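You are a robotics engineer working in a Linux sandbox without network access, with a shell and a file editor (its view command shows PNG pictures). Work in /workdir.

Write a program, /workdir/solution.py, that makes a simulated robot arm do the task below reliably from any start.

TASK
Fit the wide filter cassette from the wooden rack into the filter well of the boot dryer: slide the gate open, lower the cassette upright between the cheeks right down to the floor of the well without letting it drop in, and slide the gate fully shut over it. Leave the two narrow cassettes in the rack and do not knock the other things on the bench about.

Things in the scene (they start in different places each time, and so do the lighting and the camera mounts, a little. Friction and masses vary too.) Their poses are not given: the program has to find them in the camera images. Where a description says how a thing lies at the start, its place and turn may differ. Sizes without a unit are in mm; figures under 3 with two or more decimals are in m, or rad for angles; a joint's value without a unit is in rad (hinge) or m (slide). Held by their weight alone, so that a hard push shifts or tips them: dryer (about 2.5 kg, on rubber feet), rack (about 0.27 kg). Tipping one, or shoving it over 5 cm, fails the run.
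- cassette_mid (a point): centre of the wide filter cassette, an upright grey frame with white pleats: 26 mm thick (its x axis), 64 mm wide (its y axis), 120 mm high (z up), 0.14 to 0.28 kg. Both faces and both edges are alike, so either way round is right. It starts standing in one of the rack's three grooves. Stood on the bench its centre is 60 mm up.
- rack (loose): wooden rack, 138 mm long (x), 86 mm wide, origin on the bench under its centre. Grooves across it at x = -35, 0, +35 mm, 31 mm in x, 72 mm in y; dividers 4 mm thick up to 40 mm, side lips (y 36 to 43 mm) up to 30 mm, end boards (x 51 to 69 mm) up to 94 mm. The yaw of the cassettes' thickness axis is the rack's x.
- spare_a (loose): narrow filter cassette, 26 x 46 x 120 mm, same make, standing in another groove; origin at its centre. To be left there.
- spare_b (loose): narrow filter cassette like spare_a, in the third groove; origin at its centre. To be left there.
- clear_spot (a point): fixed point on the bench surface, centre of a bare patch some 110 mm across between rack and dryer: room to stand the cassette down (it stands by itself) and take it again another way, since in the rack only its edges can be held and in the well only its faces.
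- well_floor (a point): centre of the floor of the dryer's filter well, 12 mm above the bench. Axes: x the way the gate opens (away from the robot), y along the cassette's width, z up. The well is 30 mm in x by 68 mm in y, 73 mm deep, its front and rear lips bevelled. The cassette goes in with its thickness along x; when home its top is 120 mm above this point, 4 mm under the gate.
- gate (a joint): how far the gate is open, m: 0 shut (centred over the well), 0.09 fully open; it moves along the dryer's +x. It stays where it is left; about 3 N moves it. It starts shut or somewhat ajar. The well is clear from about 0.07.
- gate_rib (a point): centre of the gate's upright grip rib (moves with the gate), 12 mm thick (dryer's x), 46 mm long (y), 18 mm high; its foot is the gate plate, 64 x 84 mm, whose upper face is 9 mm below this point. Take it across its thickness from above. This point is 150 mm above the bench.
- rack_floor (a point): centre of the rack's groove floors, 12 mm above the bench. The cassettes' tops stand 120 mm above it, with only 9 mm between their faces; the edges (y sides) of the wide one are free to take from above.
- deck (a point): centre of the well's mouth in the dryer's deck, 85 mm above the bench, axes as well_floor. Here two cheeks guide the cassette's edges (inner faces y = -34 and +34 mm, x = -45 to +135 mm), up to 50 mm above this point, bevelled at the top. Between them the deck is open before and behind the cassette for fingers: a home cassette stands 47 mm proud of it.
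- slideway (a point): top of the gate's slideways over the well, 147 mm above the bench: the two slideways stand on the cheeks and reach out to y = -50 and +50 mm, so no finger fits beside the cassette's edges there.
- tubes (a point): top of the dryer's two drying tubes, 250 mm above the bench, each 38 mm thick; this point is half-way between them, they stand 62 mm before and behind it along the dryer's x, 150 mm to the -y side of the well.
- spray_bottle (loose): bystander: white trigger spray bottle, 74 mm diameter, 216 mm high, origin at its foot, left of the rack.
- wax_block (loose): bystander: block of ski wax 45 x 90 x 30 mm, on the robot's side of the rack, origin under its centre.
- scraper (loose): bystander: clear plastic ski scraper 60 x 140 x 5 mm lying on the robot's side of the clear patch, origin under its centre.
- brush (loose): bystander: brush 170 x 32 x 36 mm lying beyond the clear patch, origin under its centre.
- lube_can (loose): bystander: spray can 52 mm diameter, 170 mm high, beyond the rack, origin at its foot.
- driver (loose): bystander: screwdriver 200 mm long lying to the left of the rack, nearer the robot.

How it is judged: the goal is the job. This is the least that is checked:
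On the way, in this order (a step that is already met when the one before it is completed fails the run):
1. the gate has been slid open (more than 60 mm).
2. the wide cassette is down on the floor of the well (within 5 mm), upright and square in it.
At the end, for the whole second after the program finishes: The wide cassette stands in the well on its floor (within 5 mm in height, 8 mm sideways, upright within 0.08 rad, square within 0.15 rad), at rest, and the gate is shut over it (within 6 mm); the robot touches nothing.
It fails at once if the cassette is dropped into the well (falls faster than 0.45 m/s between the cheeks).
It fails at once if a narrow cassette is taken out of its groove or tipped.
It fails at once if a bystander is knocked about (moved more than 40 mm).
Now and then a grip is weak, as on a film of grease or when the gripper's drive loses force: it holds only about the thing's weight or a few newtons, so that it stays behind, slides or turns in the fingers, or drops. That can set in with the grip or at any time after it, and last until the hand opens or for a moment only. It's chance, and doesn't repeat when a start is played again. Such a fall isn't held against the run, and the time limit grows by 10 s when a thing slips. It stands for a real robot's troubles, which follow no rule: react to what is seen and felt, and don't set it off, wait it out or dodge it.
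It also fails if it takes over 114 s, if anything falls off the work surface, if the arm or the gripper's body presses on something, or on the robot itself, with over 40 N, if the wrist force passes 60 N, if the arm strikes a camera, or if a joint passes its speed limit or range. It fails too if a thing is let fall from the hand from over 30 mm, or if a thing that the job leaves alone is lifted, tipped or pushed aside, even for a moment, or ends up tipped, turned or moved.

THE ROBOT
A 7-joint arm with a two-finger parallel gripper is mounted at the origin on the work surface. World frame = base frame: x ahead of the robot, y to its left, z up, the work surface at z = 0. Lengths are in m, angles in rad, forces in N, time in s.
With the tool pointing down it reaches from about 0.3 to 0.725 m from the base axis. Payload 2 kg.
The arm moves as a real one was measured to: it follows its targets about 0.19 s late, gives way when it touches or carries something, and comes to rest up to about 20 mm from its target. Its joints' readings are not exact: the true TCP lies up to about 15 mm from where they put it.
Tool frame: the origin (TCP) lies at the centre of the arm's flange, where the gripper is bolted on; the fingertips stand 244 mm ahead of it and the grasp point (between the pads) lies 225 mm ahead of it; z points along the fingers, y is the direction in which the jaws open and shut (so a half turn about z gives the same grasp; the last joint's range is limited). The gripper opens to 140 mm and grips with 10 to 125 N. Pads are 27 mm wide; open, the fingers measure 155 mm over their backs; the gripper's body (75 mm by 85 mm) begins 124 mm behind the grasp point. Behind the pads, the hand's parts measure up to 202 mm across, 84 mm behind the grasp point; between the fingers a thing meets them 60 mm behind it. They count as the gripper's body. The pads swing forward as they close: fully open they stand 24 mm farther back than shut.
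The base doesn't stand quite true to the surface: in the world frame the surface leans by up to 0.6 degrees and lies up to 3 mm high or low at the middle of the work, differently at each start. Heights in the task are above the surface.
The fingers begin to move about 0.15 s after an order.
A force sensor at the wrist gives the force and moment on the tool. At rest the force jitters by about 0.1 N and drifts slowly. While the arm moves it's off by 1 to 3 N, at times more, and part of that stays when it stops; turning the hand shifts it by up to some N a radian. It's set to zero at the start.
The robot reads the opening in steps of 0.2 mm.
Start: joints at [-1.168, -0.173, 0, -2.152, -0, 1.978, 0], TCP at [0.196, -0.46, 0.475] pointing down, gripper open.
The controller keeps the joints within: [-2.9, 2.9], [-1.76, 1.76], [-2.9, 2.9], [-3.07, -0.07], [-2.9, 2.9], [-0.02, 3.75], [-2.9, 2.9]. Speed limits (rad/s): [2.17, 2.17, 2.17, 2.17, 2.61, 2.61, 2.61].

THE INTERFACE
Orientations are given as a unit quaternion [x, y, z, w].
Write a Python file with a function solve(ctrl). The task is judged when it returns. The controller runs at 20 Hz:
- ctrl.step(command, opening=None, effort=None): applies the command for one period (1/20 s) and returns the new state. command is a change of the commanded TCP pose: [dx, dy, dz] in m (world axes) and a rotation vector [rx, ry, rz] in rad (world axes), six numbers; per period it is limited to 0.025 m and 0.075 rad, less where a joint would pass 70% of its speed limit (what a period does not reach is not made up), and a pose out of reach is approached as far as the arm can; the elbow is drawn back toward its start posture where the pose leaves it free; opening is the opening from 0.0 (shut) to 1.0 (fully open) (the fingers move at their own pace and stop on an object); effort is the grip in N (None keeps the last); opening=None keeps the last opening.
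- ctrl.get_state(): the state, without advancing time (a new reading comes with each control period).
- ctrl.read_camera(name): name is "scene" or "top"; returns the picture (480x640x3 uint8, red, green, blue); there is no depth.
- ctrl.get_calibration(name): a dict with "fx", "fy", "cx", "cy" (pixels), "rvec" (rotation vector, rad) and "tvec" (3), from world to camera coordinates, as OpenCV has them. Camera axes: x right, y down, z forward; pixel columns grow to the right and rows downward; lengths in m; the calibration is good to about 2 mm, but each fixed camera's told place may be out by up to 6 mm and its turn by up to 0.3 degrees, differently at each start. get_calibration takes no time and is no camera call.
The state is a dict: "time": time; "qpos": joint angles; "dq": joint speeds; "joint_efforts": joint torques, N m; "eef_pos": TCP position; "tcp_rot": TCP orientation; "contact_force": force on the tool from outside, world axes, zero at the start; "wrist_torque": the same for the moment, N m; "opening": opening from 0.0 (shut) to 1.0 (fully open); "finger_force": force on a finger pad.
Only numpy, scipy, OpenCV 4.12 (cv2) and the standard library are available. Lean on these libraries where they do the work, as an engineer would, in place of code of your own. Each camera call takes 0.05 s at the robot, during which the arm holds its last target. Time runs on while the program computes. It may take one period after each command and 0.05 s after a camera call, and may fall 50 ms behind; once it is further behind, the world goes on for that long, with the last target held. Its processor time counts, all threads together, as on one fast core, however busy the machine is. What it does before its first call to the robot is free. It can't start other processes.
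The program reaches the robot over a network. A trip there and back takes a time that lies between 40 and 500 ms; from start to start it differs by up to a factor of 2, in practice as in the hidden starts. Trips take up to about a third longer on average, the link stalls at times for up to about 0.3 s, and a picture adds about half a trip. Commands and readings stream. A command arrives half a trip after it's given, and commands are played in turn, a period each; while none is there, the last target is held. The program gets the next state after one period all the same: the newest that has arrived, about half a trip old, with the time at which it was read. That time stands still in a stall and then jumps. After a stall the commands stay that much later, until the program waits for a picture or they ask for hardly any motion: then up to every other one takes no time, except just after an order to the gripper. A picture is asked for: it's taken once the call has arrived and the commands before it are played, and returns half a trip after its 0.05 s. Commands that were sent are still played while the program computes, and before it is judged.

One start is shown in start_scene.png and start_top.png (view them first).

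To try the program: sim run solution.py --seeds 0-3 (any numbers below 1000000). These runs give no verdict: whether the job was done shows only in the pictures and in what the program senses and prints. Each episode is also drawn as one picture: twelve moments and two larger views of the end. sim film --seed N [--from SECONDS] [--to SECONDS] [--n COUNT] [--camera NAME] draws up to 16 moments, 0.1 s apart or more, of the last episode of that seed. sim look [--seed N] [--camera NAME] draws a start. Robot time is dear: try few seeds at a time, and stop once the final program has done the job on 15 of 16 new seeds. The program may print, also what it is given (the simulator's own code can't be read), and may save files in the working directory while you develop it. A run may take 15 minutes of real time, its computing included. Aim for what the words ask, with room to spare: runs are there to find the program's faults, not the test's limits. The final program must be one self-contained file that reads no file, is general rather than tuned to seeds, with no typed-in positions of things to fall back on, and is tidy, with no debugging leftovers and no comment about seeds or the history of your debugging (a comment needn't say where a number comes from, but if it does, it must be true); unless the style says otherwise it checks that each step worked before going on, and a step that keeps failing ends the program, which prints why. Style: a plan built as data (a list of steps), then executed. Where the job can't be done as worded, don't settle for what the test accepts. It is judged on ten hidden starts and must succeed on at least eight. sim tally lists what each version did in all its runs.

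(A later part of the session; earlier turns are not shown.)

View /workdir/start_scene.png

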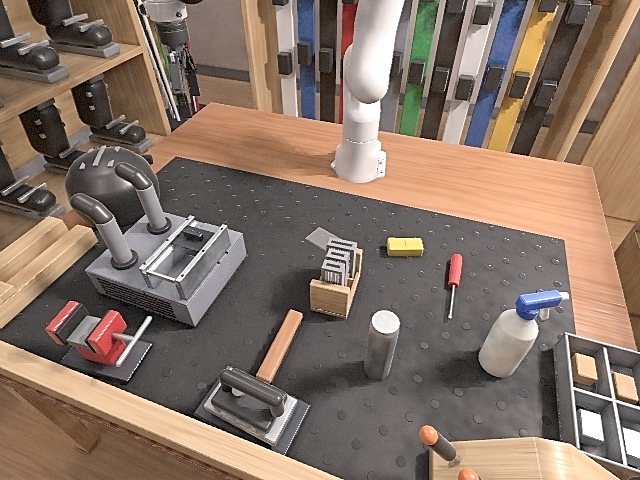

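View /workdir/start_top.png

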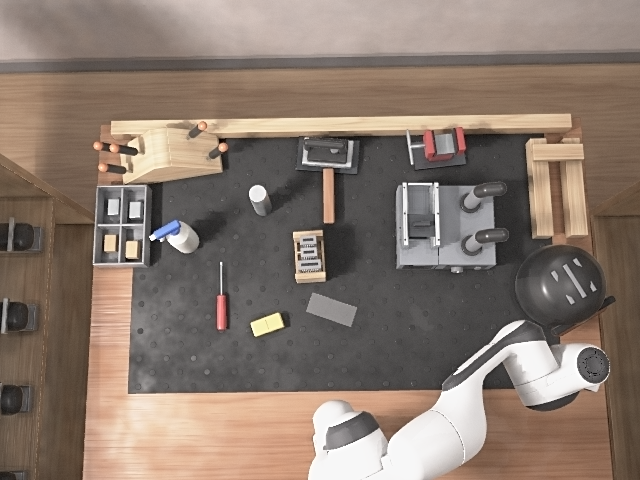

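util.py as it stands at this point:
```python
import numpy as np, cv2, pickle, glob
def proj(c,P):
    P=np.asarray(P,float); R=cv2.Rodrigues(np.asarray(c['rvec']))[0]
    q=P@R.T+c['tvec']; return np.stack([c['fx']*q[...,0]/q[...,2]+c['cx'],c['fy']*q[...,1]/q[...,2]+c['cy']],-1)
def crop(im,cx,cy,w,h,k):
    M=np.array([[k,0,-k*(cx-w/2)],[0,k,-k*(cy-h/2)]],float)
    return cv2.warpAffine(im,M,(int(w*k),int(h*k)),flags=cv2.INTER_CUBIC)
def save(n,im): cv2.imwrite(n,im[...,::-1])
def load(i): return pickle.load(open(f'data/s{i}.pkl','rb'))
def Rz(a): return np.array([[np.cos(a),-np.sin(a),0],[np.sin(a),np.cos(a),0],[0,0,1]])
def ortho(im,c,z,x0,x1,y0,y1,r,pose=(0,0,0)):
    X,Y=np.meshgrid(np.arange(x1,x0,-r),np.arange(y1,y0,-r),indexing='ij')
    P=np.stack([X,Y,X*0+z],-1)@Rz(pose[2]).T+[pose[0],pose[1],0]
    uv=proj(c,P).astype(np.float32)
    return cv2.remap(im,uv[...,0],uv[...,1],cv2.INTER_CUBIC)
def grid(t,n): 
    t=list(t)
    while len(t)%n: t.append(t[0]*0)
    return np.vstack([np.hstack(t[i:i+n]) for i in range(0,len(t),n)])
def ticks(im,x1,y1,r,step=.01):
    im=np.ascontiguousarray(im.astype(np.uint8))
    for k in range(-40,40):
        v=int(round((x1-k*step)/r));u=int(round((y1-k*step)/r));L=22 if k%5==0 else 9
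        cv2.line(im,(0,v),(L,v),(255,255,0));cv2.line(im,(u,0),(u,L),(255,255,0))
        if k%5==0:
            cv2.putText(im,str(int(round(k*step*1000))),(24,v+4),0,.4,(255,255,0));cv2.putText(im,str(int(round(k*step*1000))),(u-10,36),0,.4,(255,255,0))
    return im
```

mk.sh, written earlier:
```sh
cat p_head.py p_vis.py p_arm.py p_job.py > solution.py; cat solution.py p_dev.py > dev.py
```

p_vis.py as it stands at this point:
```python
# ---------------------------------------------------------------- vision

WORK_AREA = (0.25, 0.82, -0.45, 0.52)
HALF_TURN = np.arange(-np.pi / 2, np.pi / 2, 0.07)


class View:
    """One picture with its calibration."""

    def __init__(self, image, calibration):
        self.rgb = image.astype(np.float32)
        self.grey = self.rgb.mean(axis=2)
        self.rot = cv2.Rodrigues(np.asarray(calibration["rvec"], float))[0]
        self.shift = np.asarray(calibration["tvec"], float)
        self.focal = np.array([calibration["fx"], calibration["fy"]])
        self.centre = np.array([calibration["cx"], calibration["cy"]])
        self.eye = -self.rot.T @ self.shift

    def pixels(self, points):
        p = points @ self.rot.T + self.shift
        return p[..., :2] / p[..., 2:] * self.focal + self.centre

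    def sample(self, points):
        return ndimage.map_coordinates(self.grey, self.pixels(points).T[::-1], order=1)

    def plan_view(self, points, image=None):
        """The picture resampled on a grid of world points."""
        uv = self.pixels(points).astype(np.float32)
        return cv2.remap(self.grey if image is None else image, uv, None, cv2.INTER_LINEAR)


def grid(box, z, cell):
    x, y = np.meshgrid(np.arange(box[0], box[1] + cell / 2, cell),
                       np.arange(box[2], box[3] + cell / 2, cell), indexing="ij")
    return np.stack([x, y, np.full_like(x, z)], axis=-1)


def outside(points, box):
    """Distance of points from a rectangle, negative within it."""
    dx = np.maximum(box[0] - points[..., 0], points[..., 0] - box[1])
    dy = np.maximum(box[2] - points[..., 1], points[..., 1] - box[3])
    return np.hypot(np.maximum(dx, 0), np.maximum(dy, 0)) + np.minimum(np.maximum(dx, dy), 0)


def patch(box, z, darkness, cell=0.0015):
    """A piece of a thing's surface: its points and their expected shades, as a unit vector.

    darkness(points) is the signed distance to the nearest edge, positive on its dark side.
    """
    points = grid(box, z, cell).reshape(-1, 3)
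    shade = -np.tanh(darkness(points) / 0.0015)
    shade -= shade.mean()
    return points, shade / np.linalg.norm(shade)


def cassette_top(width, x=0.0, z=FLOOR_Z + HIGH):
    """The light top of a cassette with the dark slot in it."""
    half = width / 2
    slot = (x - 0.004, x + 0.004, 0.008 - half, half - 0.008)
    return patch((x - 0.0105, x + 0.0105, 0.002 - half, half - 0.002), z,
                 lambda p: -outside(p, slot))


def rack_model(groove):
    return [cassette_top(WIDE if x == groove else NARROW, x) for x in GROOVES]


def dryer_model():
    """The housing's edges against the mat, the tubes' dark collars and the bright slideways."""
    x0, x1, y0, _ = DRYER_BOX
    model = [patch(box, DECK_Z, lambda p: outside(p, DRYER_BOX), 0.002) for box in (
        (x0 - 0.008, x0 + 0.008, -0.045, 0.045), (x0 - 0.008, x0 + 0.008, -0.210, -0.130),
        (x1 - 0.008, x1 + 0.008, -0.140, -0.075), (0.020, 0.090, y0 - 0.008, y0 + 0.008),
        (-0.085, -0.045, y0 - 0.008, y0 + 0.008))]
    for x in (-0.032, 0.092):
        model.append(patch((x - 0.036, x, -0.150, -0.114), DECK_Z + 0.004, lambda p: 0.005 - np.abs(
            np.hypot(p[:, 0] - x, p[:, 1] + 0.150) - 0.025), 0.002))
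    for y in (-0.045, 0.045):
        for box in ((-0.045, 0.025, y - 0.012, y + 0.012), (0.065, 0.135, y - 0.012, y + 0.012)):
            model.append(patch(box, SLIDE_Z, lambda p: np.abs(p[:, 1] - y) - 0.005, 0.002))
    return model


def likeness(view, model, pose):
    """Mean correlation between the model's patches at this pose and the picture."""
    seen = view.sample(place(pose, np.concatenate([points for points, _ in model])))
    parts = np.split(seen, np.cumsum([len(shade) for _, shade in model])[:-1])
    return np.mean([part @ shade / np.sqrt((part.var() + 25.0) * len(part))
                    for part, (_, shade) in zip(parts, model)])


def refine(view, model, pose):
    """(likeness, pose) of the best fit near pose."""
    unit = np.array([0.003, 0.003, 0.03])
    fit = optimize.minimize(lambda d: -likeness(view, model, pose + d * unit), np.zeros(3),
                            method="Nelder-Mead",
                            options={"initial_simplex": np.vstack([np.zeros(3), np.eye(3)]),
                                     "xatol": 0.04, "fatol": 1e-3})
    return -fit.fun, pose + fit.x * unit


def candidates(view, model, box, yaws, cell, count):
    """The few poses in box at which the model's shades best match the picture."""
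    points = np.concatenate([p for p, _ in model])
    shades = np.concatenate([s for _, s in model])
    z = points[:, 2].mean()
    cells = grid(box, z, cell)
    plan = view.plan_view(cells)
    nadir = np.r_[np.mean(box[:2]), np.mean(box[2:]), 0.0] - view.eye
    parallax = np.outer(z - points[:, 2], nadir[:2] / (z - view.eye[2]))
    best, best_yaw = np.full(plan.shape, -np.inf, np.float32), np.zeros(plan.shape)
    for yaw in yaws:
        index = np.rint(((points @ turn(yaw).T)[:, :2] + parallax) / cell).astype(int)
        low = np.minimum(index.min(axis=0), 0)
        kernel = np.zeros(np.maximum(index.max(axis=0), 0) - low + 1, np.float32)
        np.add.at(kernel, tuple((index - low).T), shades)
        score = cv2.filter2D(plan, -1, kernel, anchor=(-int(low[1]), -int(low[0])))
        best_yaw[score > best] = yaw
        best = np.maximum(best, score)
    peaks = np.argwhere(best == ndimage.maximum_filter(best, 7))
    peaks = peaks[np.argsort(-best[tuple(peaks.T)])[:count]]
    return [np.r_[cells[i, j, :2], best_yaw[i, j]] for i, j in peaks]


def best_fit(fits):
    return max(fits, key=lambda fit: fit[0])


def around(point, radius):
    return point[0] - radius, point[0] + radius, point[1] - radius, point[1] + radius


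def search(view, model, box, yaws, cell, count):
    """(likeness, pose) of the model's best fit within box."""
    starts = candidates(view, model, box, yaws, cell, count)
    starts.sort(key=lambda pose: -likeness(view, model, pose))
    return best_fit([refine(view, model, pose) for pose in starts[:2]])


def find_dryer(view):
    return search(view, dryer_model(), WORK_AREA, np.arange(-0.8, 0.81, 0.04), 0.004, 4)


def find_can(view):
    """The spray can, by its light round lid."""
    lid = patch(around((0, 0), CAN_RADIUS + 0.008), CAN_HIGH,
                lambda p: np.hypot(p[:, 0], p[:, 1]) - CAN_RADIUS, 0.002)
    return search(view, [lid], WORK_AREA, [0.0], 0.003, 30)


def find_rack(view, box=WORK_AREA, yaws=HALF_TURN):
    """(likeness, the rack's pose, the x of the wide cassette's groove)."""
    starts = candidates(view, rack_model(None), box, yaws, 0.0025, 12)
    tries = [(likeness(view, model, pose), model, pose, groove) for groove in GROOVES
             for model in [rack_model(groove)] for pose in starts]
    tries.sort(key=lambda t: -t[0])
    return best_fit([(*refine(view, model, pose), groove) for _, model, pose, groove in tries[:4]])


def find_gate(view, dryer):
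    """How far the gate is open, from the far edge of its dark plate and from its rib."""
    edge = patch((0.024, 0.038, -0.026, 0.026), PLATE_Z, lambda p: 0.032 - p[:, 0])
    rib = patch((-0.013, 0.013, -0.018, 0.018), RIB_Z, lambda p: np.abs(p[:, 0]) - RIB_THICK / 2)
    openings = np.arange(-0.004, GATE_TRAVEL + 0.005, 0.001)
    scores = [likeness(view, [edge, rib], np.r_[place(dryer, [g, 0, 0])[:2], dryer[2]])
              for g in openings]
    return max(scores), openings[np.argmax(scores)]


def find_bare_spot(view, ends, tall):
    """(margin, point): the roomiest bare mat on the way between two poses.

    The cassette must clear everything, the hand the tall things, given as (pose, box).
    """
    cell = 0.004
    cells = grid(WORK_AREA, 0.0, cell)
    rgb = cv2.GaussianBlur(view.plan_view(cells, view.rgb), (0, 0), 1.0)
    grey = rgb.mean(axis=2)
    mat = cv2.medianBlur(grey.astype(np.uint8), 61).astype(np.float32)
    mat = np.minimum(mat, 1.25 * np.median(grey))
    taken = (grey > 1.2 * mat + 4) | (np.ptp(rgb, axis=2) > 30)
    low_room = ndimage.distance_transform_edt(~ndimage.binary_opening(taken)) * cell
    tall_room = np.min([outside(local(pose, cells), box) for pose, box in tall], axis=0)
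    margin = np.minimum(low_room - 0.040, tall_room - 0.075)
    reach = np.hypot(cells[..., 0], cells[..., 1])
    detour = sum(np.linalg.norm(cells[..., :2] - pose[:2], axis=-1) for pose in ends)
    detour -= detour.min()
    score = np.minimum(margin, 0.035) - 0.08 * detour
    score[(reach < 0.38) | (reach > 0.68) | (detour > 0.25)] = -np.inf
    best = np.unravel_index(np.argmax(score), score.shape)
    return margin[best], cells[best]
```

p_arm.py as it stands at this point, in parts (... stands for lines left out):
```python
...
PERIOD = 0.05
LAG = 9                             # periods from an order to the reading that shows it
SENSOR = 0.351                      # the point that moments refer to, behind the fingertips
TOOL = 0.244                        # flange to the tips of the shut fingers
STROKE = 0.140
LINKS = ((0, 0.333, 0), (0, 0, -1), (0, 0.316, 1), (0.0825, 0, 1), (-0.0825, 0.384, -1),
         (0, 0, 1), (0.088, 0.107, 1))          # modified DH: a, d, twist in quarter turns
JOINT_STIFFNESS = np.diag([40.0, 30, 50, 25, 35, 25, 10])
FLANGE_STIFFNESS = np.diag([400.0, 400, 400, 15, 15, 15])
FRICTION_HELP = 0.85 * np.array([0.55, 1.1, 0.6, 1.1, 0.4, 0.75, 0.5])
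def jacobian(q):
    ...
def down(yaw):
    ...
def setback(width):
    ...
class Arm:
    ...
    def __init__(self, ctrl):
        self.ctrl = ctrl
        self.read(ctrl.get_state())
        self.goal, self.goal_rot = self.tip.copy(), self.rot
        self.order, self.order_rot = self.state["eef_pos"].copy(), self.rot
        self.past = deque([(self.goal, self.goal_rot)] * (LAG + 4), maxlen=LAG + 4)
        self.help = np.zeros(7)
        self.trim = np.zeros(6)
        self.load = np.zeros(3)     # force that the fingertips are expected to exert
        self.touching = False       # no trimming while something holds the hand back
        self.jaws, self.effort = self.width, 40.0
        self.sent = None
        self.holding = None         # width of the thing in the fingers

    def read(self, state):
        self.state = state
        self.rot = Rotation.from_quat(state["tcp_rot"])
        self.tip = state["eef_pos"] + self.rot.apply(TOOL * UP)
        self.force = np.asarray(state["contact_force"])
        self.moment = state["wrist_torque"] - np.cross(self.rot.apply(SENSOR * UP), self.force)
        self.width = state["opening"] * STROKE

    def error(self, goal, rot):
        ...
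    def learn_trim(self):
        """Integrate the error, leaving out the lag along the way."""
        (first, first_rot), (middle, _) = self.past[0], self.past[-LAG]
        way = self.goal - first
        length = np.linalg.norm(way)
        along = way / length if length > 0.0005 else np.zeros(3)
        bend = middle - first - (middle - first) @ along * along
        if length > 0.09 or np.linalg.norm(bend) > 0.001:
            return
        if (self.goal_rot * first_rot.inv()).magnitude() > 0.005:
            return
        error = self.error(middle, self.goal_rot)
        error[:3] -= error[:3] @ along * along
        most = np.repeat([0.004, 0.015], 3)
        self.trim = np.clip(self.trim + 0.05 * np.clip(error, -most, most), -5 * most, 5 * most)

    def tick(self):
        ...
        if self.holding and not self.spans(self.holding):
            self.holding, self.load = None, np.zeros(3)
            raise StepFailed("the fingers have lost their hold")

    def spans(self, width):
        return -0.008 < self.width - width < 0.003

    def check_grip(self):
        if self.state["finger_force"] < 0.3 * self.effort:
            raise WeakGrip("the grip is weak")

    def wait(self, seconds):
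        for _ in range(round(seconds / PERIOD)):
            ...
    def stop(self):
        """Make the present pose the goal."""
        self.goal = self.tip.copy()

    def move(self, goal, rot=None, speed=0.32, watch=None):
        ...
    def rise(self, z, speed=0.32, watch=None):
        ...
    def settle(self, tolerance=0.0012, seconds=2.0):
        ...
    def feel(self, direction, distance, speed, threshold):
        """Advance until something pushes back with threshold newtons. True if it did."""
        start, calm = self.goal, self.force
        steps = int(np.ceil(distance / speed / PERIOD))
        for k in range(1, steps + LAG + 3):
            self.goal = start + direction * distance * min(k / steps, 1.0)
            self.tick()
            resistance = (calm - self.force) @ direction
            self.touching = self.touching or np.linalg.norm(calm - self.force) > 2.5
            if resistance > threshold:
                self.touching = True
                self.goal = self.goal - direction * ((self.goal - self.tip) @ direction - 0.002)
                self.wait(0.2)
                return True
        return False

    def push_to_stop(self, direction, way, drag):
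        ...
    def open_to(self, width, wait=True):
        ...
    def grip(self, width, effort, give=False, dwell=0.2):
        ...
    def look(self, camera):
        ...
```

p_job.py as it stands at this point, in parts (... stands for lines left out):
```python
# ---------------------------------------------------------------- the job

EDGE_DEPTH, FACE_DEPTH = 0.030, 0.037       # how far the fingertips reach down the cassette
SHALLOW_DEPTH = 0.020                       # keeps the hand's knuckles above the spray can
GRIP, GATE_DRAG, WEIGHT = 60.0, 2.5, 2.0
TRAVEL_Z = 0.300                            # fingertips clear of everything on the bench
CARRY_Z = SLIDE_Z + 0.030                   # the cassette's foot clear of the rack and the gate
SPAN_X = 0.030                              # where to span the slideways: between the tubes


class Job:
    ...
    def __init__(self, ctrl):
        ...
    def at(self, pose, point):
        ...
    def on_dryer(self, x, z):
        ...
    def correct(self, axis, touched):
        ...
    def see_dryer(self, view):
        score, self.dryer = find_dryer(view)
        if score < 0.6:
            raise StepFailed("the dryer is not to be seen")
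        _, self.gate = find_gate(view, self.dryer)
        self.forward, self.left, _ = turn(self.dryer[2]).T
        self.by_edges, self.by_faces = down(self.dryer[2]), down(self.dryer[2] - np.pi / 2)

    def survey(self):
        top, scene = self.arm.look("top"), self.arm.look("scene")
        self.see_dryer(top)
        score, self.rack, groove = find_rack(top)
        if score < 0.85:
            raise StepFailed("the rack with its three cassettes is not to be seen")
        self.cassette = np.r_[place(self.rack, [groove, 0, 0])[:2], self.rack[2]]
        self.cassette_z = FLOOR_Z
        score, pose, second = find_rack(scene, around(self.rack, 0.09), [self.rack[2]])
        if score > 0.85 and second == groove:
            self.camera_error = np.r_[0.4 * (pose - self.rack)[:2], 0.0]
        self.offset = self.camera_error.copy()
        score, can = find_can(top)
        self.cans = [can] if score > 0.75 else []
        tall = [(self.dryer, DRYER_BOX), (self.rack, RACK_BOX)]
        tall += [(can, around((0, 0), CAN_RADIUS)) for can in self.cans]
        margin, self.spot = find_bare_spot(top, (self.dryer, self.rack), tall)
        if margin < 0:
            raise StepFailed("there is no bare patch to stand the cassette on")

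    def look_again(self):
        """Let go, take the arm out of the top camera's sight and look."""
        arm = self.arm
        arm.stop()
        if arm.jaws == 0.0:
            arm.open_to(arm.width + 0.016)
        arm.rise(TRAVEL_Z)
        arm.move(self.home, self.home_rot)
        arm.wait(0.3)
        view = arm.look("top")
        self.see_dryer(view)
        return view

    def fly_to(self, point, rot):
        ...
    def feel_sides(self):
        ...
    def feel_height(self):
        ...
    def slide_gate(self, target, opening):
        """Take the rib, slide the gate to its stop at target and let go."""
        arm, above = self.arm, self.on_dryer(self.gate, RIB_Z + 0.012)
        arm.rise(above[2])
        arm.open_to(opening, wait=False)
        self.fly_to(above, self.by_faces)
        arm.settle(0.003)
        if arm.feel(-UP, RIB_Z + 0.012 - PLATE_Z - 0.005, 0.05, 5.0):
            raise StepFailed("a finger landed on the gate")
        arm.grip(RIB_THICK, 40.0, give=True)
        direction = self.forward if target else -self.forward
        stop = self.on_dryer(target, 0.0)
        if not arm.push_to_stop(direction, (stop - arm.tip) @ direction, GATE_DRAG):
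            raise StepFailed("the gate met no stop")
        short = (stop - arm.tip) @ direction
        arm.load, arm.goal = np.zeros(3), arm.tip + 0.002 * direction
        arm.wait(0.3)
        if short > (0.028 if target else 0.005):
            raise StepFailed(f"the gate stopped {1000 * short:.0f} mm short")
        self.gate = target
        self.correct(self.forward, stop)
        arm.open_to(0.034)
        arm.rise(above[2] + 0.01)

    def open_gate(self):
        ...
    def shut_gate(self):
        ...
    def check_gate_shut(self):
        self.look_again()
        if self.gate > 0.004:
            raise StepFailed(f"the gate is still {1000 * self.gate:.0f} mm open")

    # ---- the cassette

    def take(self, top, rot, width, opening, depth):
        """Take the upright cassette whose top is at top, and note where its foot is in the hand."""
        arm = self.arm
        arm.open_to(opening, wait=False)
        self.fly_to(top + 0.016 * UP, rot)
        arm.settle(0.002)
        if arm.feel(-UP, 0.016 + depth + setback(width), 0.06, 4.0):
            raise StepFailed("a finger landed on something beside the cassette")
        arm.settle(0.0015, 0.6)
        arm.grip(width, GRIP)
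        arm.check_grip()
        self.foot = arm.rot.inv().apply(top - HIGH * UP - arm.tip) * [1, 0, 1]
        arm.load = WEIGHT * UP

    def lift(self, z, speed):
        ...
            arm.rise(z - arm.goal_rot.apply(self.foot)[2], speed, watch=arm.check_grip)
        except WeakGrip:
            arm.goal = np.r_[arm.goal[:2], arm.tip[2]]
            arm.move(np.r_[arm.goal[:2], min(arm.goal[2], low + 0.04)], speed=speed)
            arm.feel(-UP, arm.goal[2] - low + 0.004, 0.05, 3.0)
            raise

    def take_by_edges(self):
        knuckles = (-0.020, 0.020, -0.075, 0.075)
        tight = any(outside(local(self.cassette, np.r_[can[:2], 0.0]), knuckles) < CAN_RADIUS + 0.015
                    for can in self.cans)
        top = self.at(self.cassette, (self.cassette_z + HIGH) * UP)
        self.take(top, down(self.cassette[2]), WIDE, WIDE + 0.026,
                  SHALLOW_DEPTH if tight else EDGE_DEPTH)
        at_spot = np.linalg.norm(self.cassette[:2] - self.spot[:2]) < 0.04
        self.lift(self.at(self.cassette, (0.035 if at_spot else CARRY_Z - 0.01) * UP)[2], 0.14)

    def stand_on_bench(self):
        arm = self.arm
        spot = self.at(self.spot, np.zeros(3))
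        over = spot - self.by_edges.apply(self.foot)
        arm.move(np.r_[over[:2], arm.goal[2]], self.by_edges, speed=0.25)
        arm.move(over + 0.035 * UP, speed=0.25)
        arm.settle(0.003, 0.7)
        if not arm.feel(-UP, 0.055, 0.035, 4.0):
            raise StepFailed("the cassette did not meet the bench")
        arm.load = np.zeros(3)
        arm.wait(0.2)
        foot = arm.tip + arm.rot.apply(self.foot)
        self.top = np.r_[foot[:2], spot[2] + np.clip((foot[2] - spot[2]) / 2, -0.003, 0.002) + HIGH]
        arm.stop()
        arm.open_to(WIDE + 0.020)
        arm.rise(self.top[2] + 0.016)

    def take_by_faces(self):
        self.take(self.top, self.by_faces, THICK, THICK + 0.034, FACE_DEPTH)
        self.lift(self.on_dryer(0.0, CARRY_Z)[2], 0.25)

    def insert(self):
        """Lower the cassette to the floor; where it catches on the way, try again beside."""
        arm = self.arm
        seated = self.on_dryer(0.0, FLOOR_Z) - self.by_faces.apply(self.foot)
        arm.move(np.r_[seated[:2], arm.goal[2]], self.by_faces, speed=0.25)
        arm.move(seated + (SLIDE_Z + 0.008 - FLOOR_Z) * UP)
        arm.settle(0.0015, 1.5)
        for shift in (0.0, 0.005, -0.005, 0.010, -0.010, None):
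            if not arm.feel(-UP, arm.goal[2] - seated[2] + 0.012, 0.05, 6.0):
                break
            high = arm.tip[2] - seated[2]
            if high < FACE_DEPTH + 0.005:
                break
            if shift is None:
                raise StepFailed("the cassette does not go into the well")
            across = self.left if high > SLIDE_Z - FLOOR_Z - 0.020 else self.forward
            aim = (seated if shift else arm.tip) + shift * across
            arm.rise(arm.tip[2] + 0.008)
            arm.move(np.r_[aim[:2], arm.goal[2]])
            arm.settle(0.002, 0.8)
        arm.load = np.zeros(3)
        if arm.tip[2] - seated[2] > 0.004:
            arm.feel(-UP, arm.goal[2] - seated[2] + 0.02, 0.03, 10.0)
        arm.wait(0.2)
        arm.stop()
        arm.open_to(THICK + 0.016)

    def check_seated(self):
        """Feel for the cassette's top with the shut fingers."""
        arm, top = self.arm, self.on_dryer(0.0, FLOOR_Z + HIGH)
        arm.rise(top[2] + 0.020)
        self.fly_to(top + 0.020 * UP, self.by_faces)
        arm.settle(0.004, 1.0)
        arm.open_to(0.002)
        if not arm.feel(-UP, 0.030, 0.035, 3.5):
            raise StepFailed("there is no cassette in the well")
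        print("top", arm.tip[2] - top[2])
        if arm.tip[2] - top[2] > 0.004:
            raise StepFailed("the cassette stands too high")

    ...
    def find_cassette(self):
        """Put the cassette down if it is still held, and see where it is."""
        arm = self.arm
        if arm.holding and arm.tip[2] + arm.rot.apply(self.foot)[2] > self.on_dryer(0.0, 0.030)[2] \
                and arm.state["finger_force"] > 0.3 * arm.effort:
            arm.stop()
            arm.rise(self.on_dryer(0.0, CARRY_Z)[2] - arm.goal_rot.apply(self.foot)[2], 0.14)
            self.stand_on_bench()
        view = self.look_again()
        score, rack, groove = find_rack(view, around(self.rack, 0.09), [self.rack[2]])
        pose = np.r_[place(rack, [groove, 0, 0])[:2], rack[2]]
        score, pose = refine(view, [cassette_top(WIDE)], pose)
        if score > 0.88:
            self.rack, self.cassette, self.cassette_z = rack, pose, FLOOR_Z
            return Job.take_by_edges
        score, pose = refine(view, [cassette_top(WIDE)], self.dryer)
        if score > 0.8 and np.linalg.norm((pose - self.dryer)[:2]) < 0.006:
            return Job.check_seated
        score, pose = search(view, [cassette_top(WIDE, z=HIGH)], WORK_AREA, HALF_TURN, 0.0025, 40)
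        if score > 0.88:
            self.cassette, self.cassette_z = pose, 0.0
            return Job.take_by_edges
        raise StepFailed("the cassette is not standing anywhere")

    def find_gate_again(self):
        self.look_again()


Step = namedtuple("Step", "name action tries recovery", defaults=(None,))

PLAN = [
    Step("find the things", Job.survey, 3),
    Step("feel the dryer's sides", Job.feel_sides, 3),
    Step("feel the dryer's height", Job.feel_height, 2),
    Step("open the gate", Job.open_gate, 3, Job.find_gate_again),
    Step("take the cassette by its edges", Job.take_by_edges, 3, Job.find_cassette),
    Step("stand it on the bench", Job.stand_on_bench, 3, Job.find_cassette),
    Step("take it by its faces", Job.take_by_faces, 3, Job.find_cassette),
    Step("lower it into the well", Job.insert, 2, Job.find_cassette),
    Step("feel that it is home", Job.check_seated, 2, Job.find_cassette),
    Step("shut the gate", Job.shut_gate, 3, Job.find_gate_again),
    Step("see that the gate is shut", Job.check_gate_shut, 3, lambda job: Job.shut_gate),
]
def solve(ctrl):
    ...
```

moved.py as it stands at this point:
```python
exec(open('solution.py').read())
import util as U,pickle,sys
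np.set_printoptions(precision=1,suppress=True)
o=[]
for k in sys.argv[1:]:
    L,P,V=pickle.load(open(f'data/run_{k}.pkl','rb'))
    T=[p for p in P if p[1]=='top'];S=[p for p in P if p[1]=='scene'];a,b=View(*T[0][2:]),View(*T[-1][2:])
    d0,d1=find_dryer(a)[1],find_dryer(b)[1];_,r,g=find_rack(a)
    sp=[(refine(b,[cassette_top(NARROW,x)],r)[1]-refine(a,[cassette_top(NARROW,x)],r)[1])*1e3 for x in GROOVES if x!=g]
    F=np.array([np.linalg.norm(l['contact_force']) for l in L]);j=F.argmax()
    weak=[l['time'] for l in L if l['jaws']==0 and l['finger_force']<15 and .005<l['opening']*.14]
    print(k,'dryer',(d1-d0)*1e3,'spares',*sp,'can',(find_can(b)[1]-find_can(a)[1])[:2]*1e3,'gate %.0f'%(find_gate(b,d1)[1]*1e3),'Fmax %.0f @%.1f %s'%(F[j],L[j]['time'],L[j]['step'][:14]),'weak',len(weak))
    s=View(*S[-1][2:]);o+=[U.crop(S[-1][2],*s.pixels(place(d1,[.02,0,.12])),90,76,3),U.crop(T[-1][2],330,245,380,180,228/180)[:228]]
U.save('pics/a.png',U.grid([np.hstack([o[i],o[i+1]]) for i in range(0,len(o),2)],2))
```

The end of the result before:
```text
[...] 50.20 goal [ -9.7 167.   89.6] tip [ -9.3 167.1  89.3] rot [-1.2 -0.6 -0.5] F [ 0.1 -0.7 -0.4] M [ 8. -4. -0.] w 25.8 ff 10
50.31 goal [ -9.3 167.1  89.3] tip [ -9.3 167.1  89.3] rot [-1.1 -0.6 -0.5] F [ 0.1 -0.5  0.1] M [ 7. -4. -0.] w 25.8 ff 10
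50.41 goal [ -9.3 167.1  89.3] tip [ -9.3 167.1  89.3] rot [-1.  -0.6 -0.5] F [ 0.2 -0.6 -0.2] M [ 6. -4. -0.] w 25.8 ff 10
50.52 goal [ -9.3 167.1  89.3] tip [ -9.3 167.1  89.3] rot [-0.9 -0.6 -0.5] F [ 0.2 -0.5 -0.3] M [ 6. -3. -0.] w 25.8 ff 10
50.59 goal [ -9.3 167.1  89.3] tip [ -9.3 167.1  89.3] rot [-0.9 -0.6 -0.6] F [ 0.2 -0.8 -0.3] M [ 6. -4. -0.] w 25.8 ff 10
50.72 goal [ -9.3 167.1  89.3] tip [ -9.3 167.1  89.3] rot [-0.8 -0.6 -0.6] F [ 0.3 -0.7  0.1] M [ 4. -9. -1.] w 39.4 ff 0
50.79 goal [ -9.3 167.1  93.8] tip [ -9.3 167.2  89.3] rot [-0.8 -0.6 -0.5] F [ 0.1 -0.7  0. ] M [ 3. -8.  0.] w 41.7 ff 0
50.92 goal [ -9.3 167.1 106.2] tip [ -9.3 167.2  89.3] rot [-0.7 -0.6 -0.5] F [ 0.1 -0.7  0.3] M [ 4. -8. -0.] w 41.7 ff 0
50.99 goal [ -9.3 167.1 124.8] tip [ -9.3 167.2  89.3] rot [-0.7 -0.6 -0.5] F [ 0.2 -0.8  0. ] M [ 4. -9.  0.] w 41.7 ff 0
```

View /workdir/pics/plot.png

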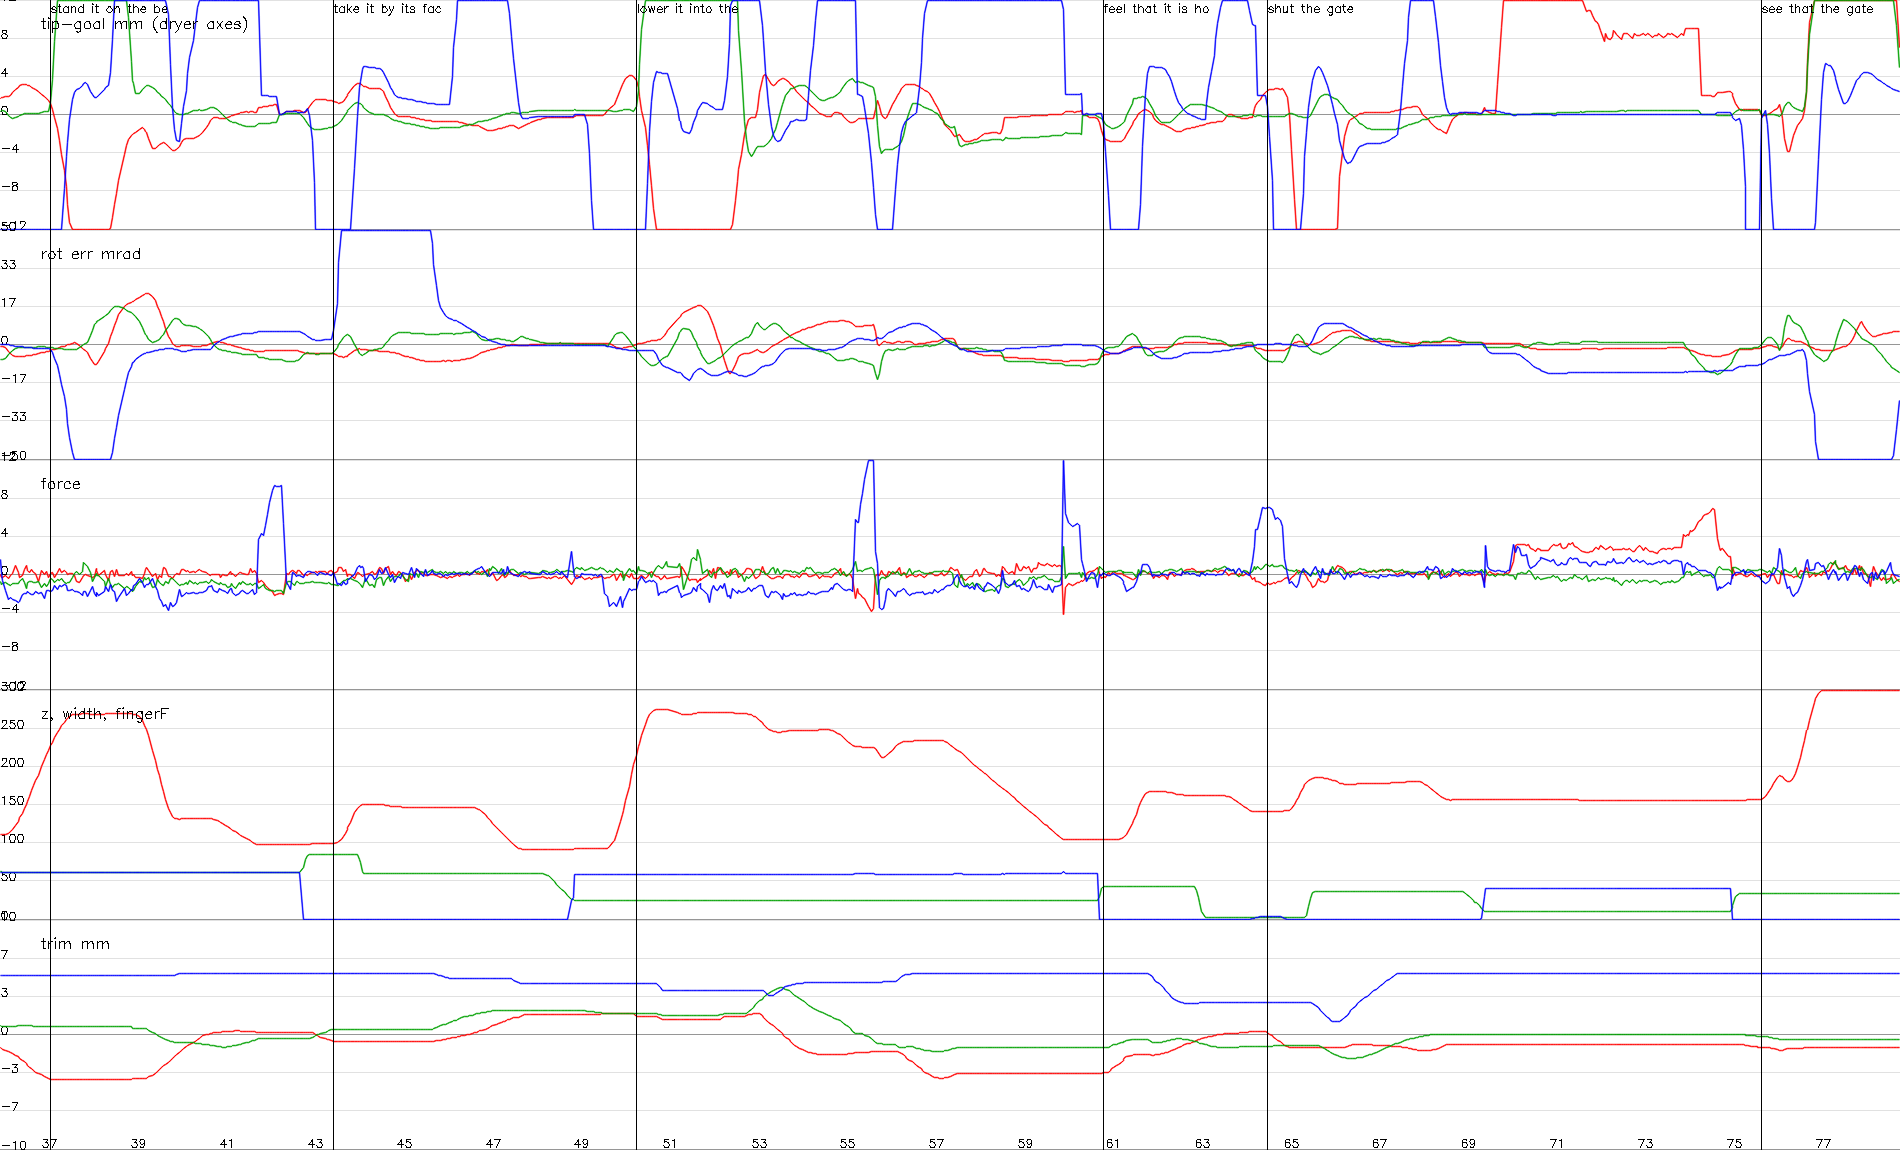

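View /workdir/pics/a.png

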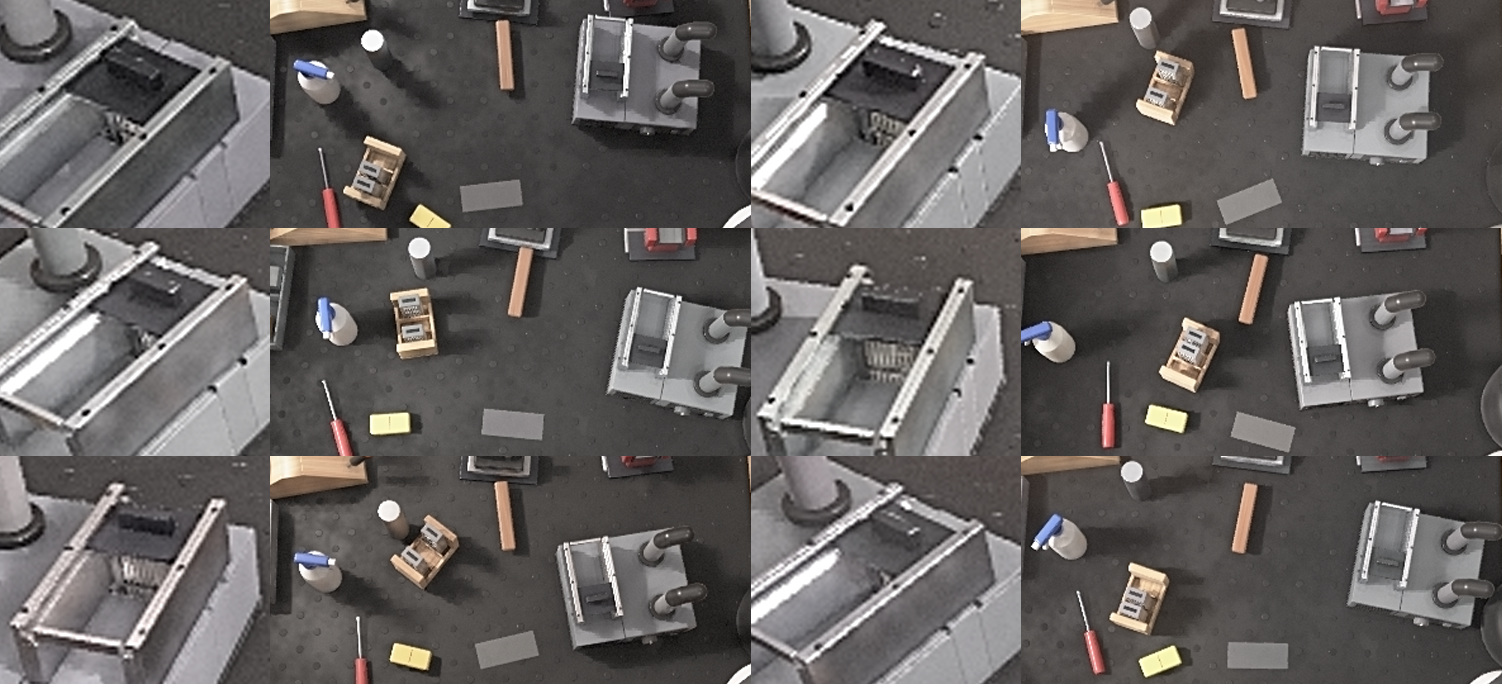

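```bash
cd /workdir; cat > t7.py <<'E'
exec(open('solution.py').read())
import util as U,pickle,glob
from scipy.signal import find_peaks
V=[(f's{i}',View(U.load(i)['top'],U.load(i)['top_cal'])) for i in range(24)]
for f in glob.glob('data/run_*'):
    L,P,_=pickle.load(open(f,'rb'))
    if L[-1]['step'].startswith('see'): V+=[(f[9:14]+f'@{p[0]}',View(*p[2:])) for p in P[1:-1] if p[1]=='top']
edge = patch((0.024, 0.038, -0.026, 0.026), PLATE_Z, lambda p: 0.032 - p[:, 0])
rib = patch((-0.013, 0.013, -0.018, 0.018), RIB_Z, lambda p: np.abs(p[:, 0]) - RIB_THICK / 2)
ends=[patch((-.003,.003,s*.023-.007,s*.023+.007), RIB_Z, lambda p: np.abs(p[:, 1]) - .023) for s in(-1,1)]
G=np.arange(-.004,.095,.001)
for n,v in V:
    d=find_dryer(v)[1];out=''
    for m in([edge],[rib],[edge,rib]):
        s=np.array([likeness(v,m,np.r_[place(d,[g,0,0])[:2],d[2]]) for g in G]);pk=find_peaks(np.r_[-1,s,-1],distance=6)[0]-1;pk=pk[np.argsort(-s[pk])][:2]
        out+=' | '+' '.join('%3.0f:%.2f'%(G[k]*1e3,s[k]) for k in pk)
    print('%-12s'%n,out)
E
python3 t7.py
```

```text
s0            |  21:0.84   7:0.66 |  21:0.73  -4:0.51 |  21:0.79  94:0.30
s1            |  30:0.71   5:0.60 |  10:0.75  67:0.37 |   9:0.53  30:0.32
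s2            |  15:0.90   1:0.50 |  15:0.77  50:0.42 |  15:0.84  94:0.26
s3            |  87:0.81   2:0.78 |   3:0.68  37:0.25 |   2:0.73  87:0.39
s4            |  17:0.87   1:0.59 |  17:0.69  52:0.38 |  17:0.78   0:0.26
s5            |   2:0.67  74:0.49 |   3:0.60  54:0.23 |   3:0.63  65:0.27
s6            |  26:0.86  94:0.55 |  26:0.81  -4:0.61 |  26:0.83  -4:0.55
s7            |   8:0.89  94:0.60 |   8:0.75  41:0.42 |   8:0.82  94:0.38
s8            |  23:0.84   7:0.52 |  23:0.63  -4:0.61 |  23:0.74   6:0.24
s9            |  19:0.85  64:0.50 |  19:0.69  -4:0.43 |  19:0.77  67:0.28
s10           |  15:0.64  94:0.51 |  15:0.55  65:0.23 |  15:0.59  94:0.31
s11           |   4:0.81  85:0.39 |   5:0.63  38:0.39 |   5:0.72  94:0.21
s12           |   9:0.82  25:0.54 |   9:0.72  44:0.18 |   9:0.77  58:0.24
s13           |   3:0.76  84:0.68 |   3:0.61  38:0.25 |   3:0.68  83:0.29
s14           |  18:0.63  68:0.51 |  18:0.65  -4:0.45 |  18:0.64  68:0.33
s15           |  15:0.76  73:0.53 |  15:0.64  48:0.34 |  15:0.70  73:0.29
s16           |  25:0.79  -4:0.53 |  -4:0.65  26:0.63 |  25:0.71  -4:0.59
s17           |   6:0.87  94:0.63 |   5:0.63  40:0.29 |   5:0.73  94:0.39
s18           |  82:0.83  25:0.75 |  -4:0.65  25:0.64 |  25:0.69  -4:0.57
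s19           |   9:0.72  94:0.72 |   8:0.69  59:0.30 |   8:0.69  94:0.44
s20           |  87:0.49  94:0.42 |  12:0.63  31:0.30 |  13:0.32  30:0.29
s21           |  17:0.84   3:0.47 |  17:0.65  51:0.39 |  17:0.75  94:0.21
s22           |   7:0.61  -4:0.55 |   6:0.71  26:0.25 |   6:0.66  40:0.25
s23           |  18:0.71  94:0.66 |  16:0.68  34:0.23 |  17:0.68  94:0.39
92311@1409    |   1:0.70  64:0.47 |   1:0.65  53:0.24 |   1:0.68  63:0.26
26937@1424    |   2:0.72  94:0.46 |   1:0.50  37:0.26 |   2:0.61  17:0.27
12537@1400    |   2:0.85  94:0.58 |   1:0.75  36:0.30 |   1:0.79  94:0.34
59602@1466    |   1:0.73  74:0.53 |   2:0.61  33:0.25 |   2:0.67  66:0.25
86840@1554    |   2:0.57  94:0.50 |   2:0.57  54:0.22 |   2:0.57  94:0.29
34005@1075    |  59:0.81  94:0.72 |   2:0.65  90:0.61 |  92:0.54  60:0.33
34005@1920    |   0:0.89  94:0.61 |   0:0.68  34:0.40 |   0:0.78  94:0.38
```

```bash
cd /workdir; python3 - <<'E'
def sub(s,a,b):
    assert s.count(a)==1,(s.count(a),a);return s.replace(a,b)
s=open('p_vis.py').read()
s=sub(s,'''def find_gate(view, dryer):
    """How far the gate is open, from the far edge of its dark plate and from its rib."""''','''def find_gate(view, dryer, expected):
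    """(likeness, how far the gate is open), from its dark plate's far edge and from its rib."""''')
s=sub(s,"    openings = np.arange(-0.004, GATE_TRAVEL + 0.005, 0.001)\n","    openings = np.arange(max(expected - 0.03, 0.0), min(expected + 0.03, GATE_TRAVEL) + 0.0005, 0.001)\n")
open('p_vis.py','w').write(s)

s=open('p_arm.py').read()
s=sub(s,"[(self.goal, self.goal_rot)] * (LAG + 4), maxlen=LAG + 4)","[(self.goal, self.goal_rot)] * (LAG + 7), maxlen=LAG + 7)")
s=sub(s,"length > 0.09","length > 0.07")
s=sub(s,'''        self.ctrl = ctrl
''','''        self.ctrl = ctrl
        self.forces = deque(maxlen=3)
''')
s=sub(s,'''        self.moment =''','''        self.forces.append(self.force)
        self.moment =''')
s=sub(s,'''start, calm = self.goal, self.force
''','''start, calm = self.goal, np.mean(self.forces, axis=0)
''')
s=sub(s,'''< 0.3 * self.effort:
            raise WeakGrip("the grip is weak")''','''< 0.5 * self.effort:
            raise WeakGrip("the grip is weak")''')
s=sub(s,'''        if self.state["finger_force"] < 0.5 * self.effort:
''','''        if not self.grips_firmly():
''')
s=sub(s,'''    def check_grip(self):''','''    def grips_firmly(self):
        return self.state["finger_force"] > 0.5 * self.effort

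    def check_grip(self):''')
s=sub(s,'''        """Make the present pose the goal."""
        self.goal = self.tip.copy()''','''        """Stop pressing on whatever holds the hand back."""
        self.goal = self.tip.copy()''')
s=sub(s,"self.sent = None\n","self.sent = None            # the last order to the gripper\n")
open('p_arm.py','w').write(s)

s=open('p_job.py').read()
s=sub(s,"        _, self.gate = find_gate(view, self.dryer)\n","")
s=sub(s,'''        self.see_dryer(top)
''','''        self.see_dryer(top)
        _, self.gate = find_gate(top, self.dryer, GATE_AJAR)
''')
s=sub(s,"GRIP, GATE_DRAG","GATE_AJAR = 0.015                           # middle of the range searched at the start\nGRIP, GATE_DRAG")
s=sub(s,'''        arm.stop()
        if arm.jaws == 0.0:
            arm.open_to(arm.width + 0.016)
''','''        if arm.touching:
            arm.stop()
        if arm.jaws == 0.0:
            arm.open_to(min(arm.width + 0.016, STROKE))
''')
s=sub(s,'''        if not arm.push_to_stop(direction, (stop - arm.tip) @ direction, GATE_DRAG):
            raise StepFailed("the gate met no stop")
        short = (stop - arm.tip) @ direction
''','''        try:
            stopped = arm.push_to_stop(direction, (stop - arm.tip) @ direction, GATE_DRAG)
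        finally:
            self.gate = np.clip(target + (arm.tip - stop) @ self.forward, 0.0, GATE_TRAVEL)
        if not stopped:
            raise StepFailed("the gate met no stop")
        short = (stop - arm.tip) @ direction
''')
s=sub(s,'''        self.look_again()
        if self.gate > 0.004:
''','''        score, seen = find_gate(self.look_again(), self.dryer, self.gate)
        if score > 0.45 and seen > 0.004:
            self.gate = seen
''')
s=sub(s,'''    def find_gate_again(self):
        self.look_again()
''','''    def find_gate_again(self):
        _, self.gate = find_gate(self.look_again(), self.dryer, self.gate)
''')
a=s.index("    def take(self");b=s.index("    def take_by_edges")
s=s[:a]+'''    def take(self, top, rot, width, opening, depth, height, speed):
        """Take the upright cassette whose top is at top, and raise its foot to height.

        If the grip turns weak on the way up, the cassette is put back and taken afresh.
        """
        arm = self.arm
        arm.open_to(opening, wait=False)
        self.fly_to(top + 0.016 * UP, rot)
        arm.settle(0.002)
        if arm.feel(-UP, 0.016 + depth + setback(width), 0.06, 4.0):
            raise StepFailed("a finger landed on something beside the cassette")
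        low = arm.goal
        for _ in range(3):
            arm.settle(0.0015, 0.6)
            arm.grip(width, GRIP)
            self.foot = arm.rot.inv().apply(top - HIGH * UP - arm.tip) * [1, 0, 1]
            try:
                arm.check_grip()
                arm.load = WEIGHT * UP
                arm.rise(height - rot.apply(self.foot)[2], speed, watch=arm.check_grip)
                return
            except WeakGrip:
                print("The grip is weak: putting the cassette back to take it afresh.")
            if arm.goal[2] > low[2]:
                arm.goal = np.r_[low[:2], min(arm.goal[2], arm.tip[2] + 0.01)]
                arm.move(np.r_[low[:2], min(arm.goal[2], low[2] + 0.035)], speed=speed)
                arm.wait(0.3)
                arm.feel(-UP, arm.goal[2] - low[2] + 0.003, 0.05, 3.5)
                if arm.tip[2] - low[2] > depth:
                    raise StepFailed("the cassette does not go back to its place")
            arm.open_to(opening)
            arm.touching = False
            arm.move(low)
        raise StepFailed("the grip stays weak")

'''+s[b:]
a=s.index("        self.take(top, down(self.cassette[2])");b=s.index("    def stand_on_bench")
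s=s[:a]+'''        at_spot = np.linalg.norm(self.cassette[:2] - self.spot[:2]) < 0.04
        height = self.at(self.cassette, (0.035 if at_spot else CARRY_Z) * UP)[2]
        self.take(top, down(self.cassette[2]), WIDE, WIDE + 0.026,
                  SHALLOW_DEPTH if tight else EDGE_DEPTH, height, 0.15)

'''+s[b:]
s=sub(s,'''FACE_DEPTH)
        self.lift(self.on_dryer(0.0, CARRY_Z)[2], 0.25)''','''FACE_DEPTH,
                  self.on_dryer(0.0, CARRY_Z)[2], 0.25)''')
s=sub(s,"arm.feel(-UP, 0.055, 0.035, 4.0)","arm.feel(-UP, 0.050, 0.035, 3.5)")
s=sub(s,'''        print("top", arm.tip[2] - top[2])
''','')
a=s.index("        if arm.holding and arm.tip[2]");b=s.index("        view = self.look_again()")
s=s[:a]+'''        if arm.holding and arm.tip[2] + arm.rot.apply(self.foot)[2] > self.on_dryer(0.0, 0.025)[2]:
            arm.stop()
            arm.rise(self.on_dryer(0.0, CARRY_Z)[2] - arm.goal_rot.apply(self.foot)[2], 0.15)
            self.stand_on_bench()
'''+s[b:]
s=sub(s,'''        over = spot - self.by_edges.apply(self.foot)
        arm.move(np.r_[over[:2], arm.goal[2]], self.by_edges, speed=0.25)''','''        width, rot = arm.holding, self.by_edges if arm.holding == WIDE else self.by_faces
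        over = spot - rot.apply(self.foot)
        arm.move(np.r_[over[:2], arm.goal[2]], rot, speed=0.25)''')
s=sub(s,"arm.open_to(WIDE + 0.020)","arm.open_to(width + 0.020)")
s=sub(s,"        score, rack, groove = find_rack(view, around","        _, rack, groove = find_rack(view, around")
s=sub(s,"        arm.settle(0.0015, 1.5)\n","        arm.settle(0.0012, 2.0)\n")
open('p_job.py','w').write(s)
E
sed -i 's/find_gate(b,d1)/find_gate(b,d1,0)/' moved.py
sh mk.sh
cat > inject.py <<'E'

# ---- fault injection (development only)
_N=Counter()
def _once(k): _N[k]+=1; return _N[k]==1
_survey=PLAN[0].action
def _s(job):
    _survey(job)
    if 'bias' in FAULTS: job.offset=job.offset+np.array([-.006,.018,0])
PLAN[0]=PLAN[0]._replace(action=_s)
_rise=Arm.rise
def _r(arm,z,speed=.32,watch=None):
    if watch and 'behind' in FAULTS and arm.holding==WIDE and _once('b'):
        arm.jaws=WIDE+.002;arm.wait(.4);_rise(arm,arm.goal[2]+.045,speed);arm.jaws=0.;return _rise(arm,z,speed)
    if watch and 'weak' in FAULTS and _once(('w',arm.holding)):
        z0=arm.goal[2]
        def w():
            if arm.tip[2]>z0+.06: raise WeakGrip('x')
        return _rise(arm,z,speed,w)
    return _rise(arm,z,speed,watch)
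Arm.rise=_r
_ins=PLAN[7].action
def _i(job):
    if 'miss' in FAULTS and _once('m'): job.foot=job.foot+np.array([.003,.009,0])
    _ins(job)
    if 'fell' in FAULTS and _once('f'): raise StepFailed('pretend fall')
PLAN[7]=PLAN[7]._replace(action=_i)
E
for f in "A bias,behind,fell" "B weak,miss"; do set -- $f; (cat dev.py; echo "FAULTS='$2'"; cat inject.py) > inj$1.py; done
sim run injA.py --seeds 20 | grep -vE "printed|drawn"; sim run injB.py --seeds 14 | grep -vE "printed|drawn"
```

```text
seed 20: ran (95.02 s, 1.04 s of it while the program computed)
  peaks (forces smoothed over 0.04 s; joint_speed as a share of its limit): {'wrist_N': 11.15, 'joint_speed': 0.51}
      [  0.5] find the things                  off [0.3 1.5 0. ] gate 0.013
      [ 10.0] feel the dryer's sides           off [-5.4 -1.5  0. ] gate 0.013
      [ 13.2] feel the dryer's height          off [-5.4 -1.5 11.1] gate 0.013
      [ 23.5] open the gate                    off [ 5.2 -1.3 11.1] gate 0.090
      [ 33.0] take the cassette by its edges   off [ 5.2 -1.3 11.1] gate 0.090
    Could not take the cassette by its edges: the fingers have lost their hold.
      [ 49.0] take the cassette by its edges   off [ 5.2 -1.3 11.1] gate 0.090
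      [ 54.7] stand it on the bench            off [ 5.2 -1.3 11.1] gate 0.090
      [ 62.5] take it by its faces             off [ 5.2 -1.3 11.1] gate 0.090
      [ 69.3] lower it into the well           off [ 5.2 -1.3 11.1] gate 0.090
    Could not lower it into the well: pretend fall.
      [ 79.1] feel that it is home             off [ 5.2 -1.3 11.1] gate 0.090
      [ 89.5] shut the gate                    off [ 4.  -1.3 11.1] gate 0.000
      [ 92.8] see that the gate is shut        off [ 4.  -1.3 11.1] gate 0.000
    Done: the cassette is home and the gate is shut.
      LOG 7903
1 run
seed 14: stopped at 114.01 s: out of time (114.01 s, 0.74 s of it while the program computed)
  peaks (forces smoothed over 0.04 s; joint_speed as a share of its limit): {'wrist_N': 16.56, 'joint_speed': 0.51}
      [  0.5] find the things                  off [ 0.8 -1.   0. ] gate 0.018
      [  9.5] feel the dryer's sides           off [  2.1 -14.3   0. ] gate 0.018
      [ 12.8] feel the dryer's height          off [  2.1 -14.3   9.5] gate 0.018
      [ 23.3] open the gate                    off [  6.  -13.9   9.5] gate 0.090
    The grip is weak: putting the cassette back to take it afresh.
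      [ 38.8] take the cassette by its edges   off [  6.  -13.9   9.5] gate 0.090
      [ 44.9] stand it on the bench            off [  6.  -13.9   9.5] gate 0.090
    The grip is weak: putting the cassette back to take it afresh.
      [ 56.5] take it by its faces             off [  6.  -13.9   9.5] gate 0.090
      [ 67.4] lower it into the well           off [  6.  -13.9   9.5] gate 0.090
    Could not lower it into the well: the hand met something on its way.
      [ 74.7] stand it on the bench            off [  6.  -13.9   9.5] gate 0.090
      [ 89.1] take the cassette by its edges   off [  6.  -13.9   9.5] gate 0.090
      [ 93.1] stand it on the bench            off [  6.  -13.9   9.5] gate 0.090
      [ 99.2] take it by its faces             off [  6.  -13.9   9.5] gate 0.090
      [106.6] lower it into the well           off [  6.  -13.9   9.5] gate 0.090
      [110.0] feel that it is home             off [  6.  -13.9   9.5] gate 0.090
      [113.9] shut the gate                    off [  6.  -13.9   9.5] gate 0.090
1 run
```

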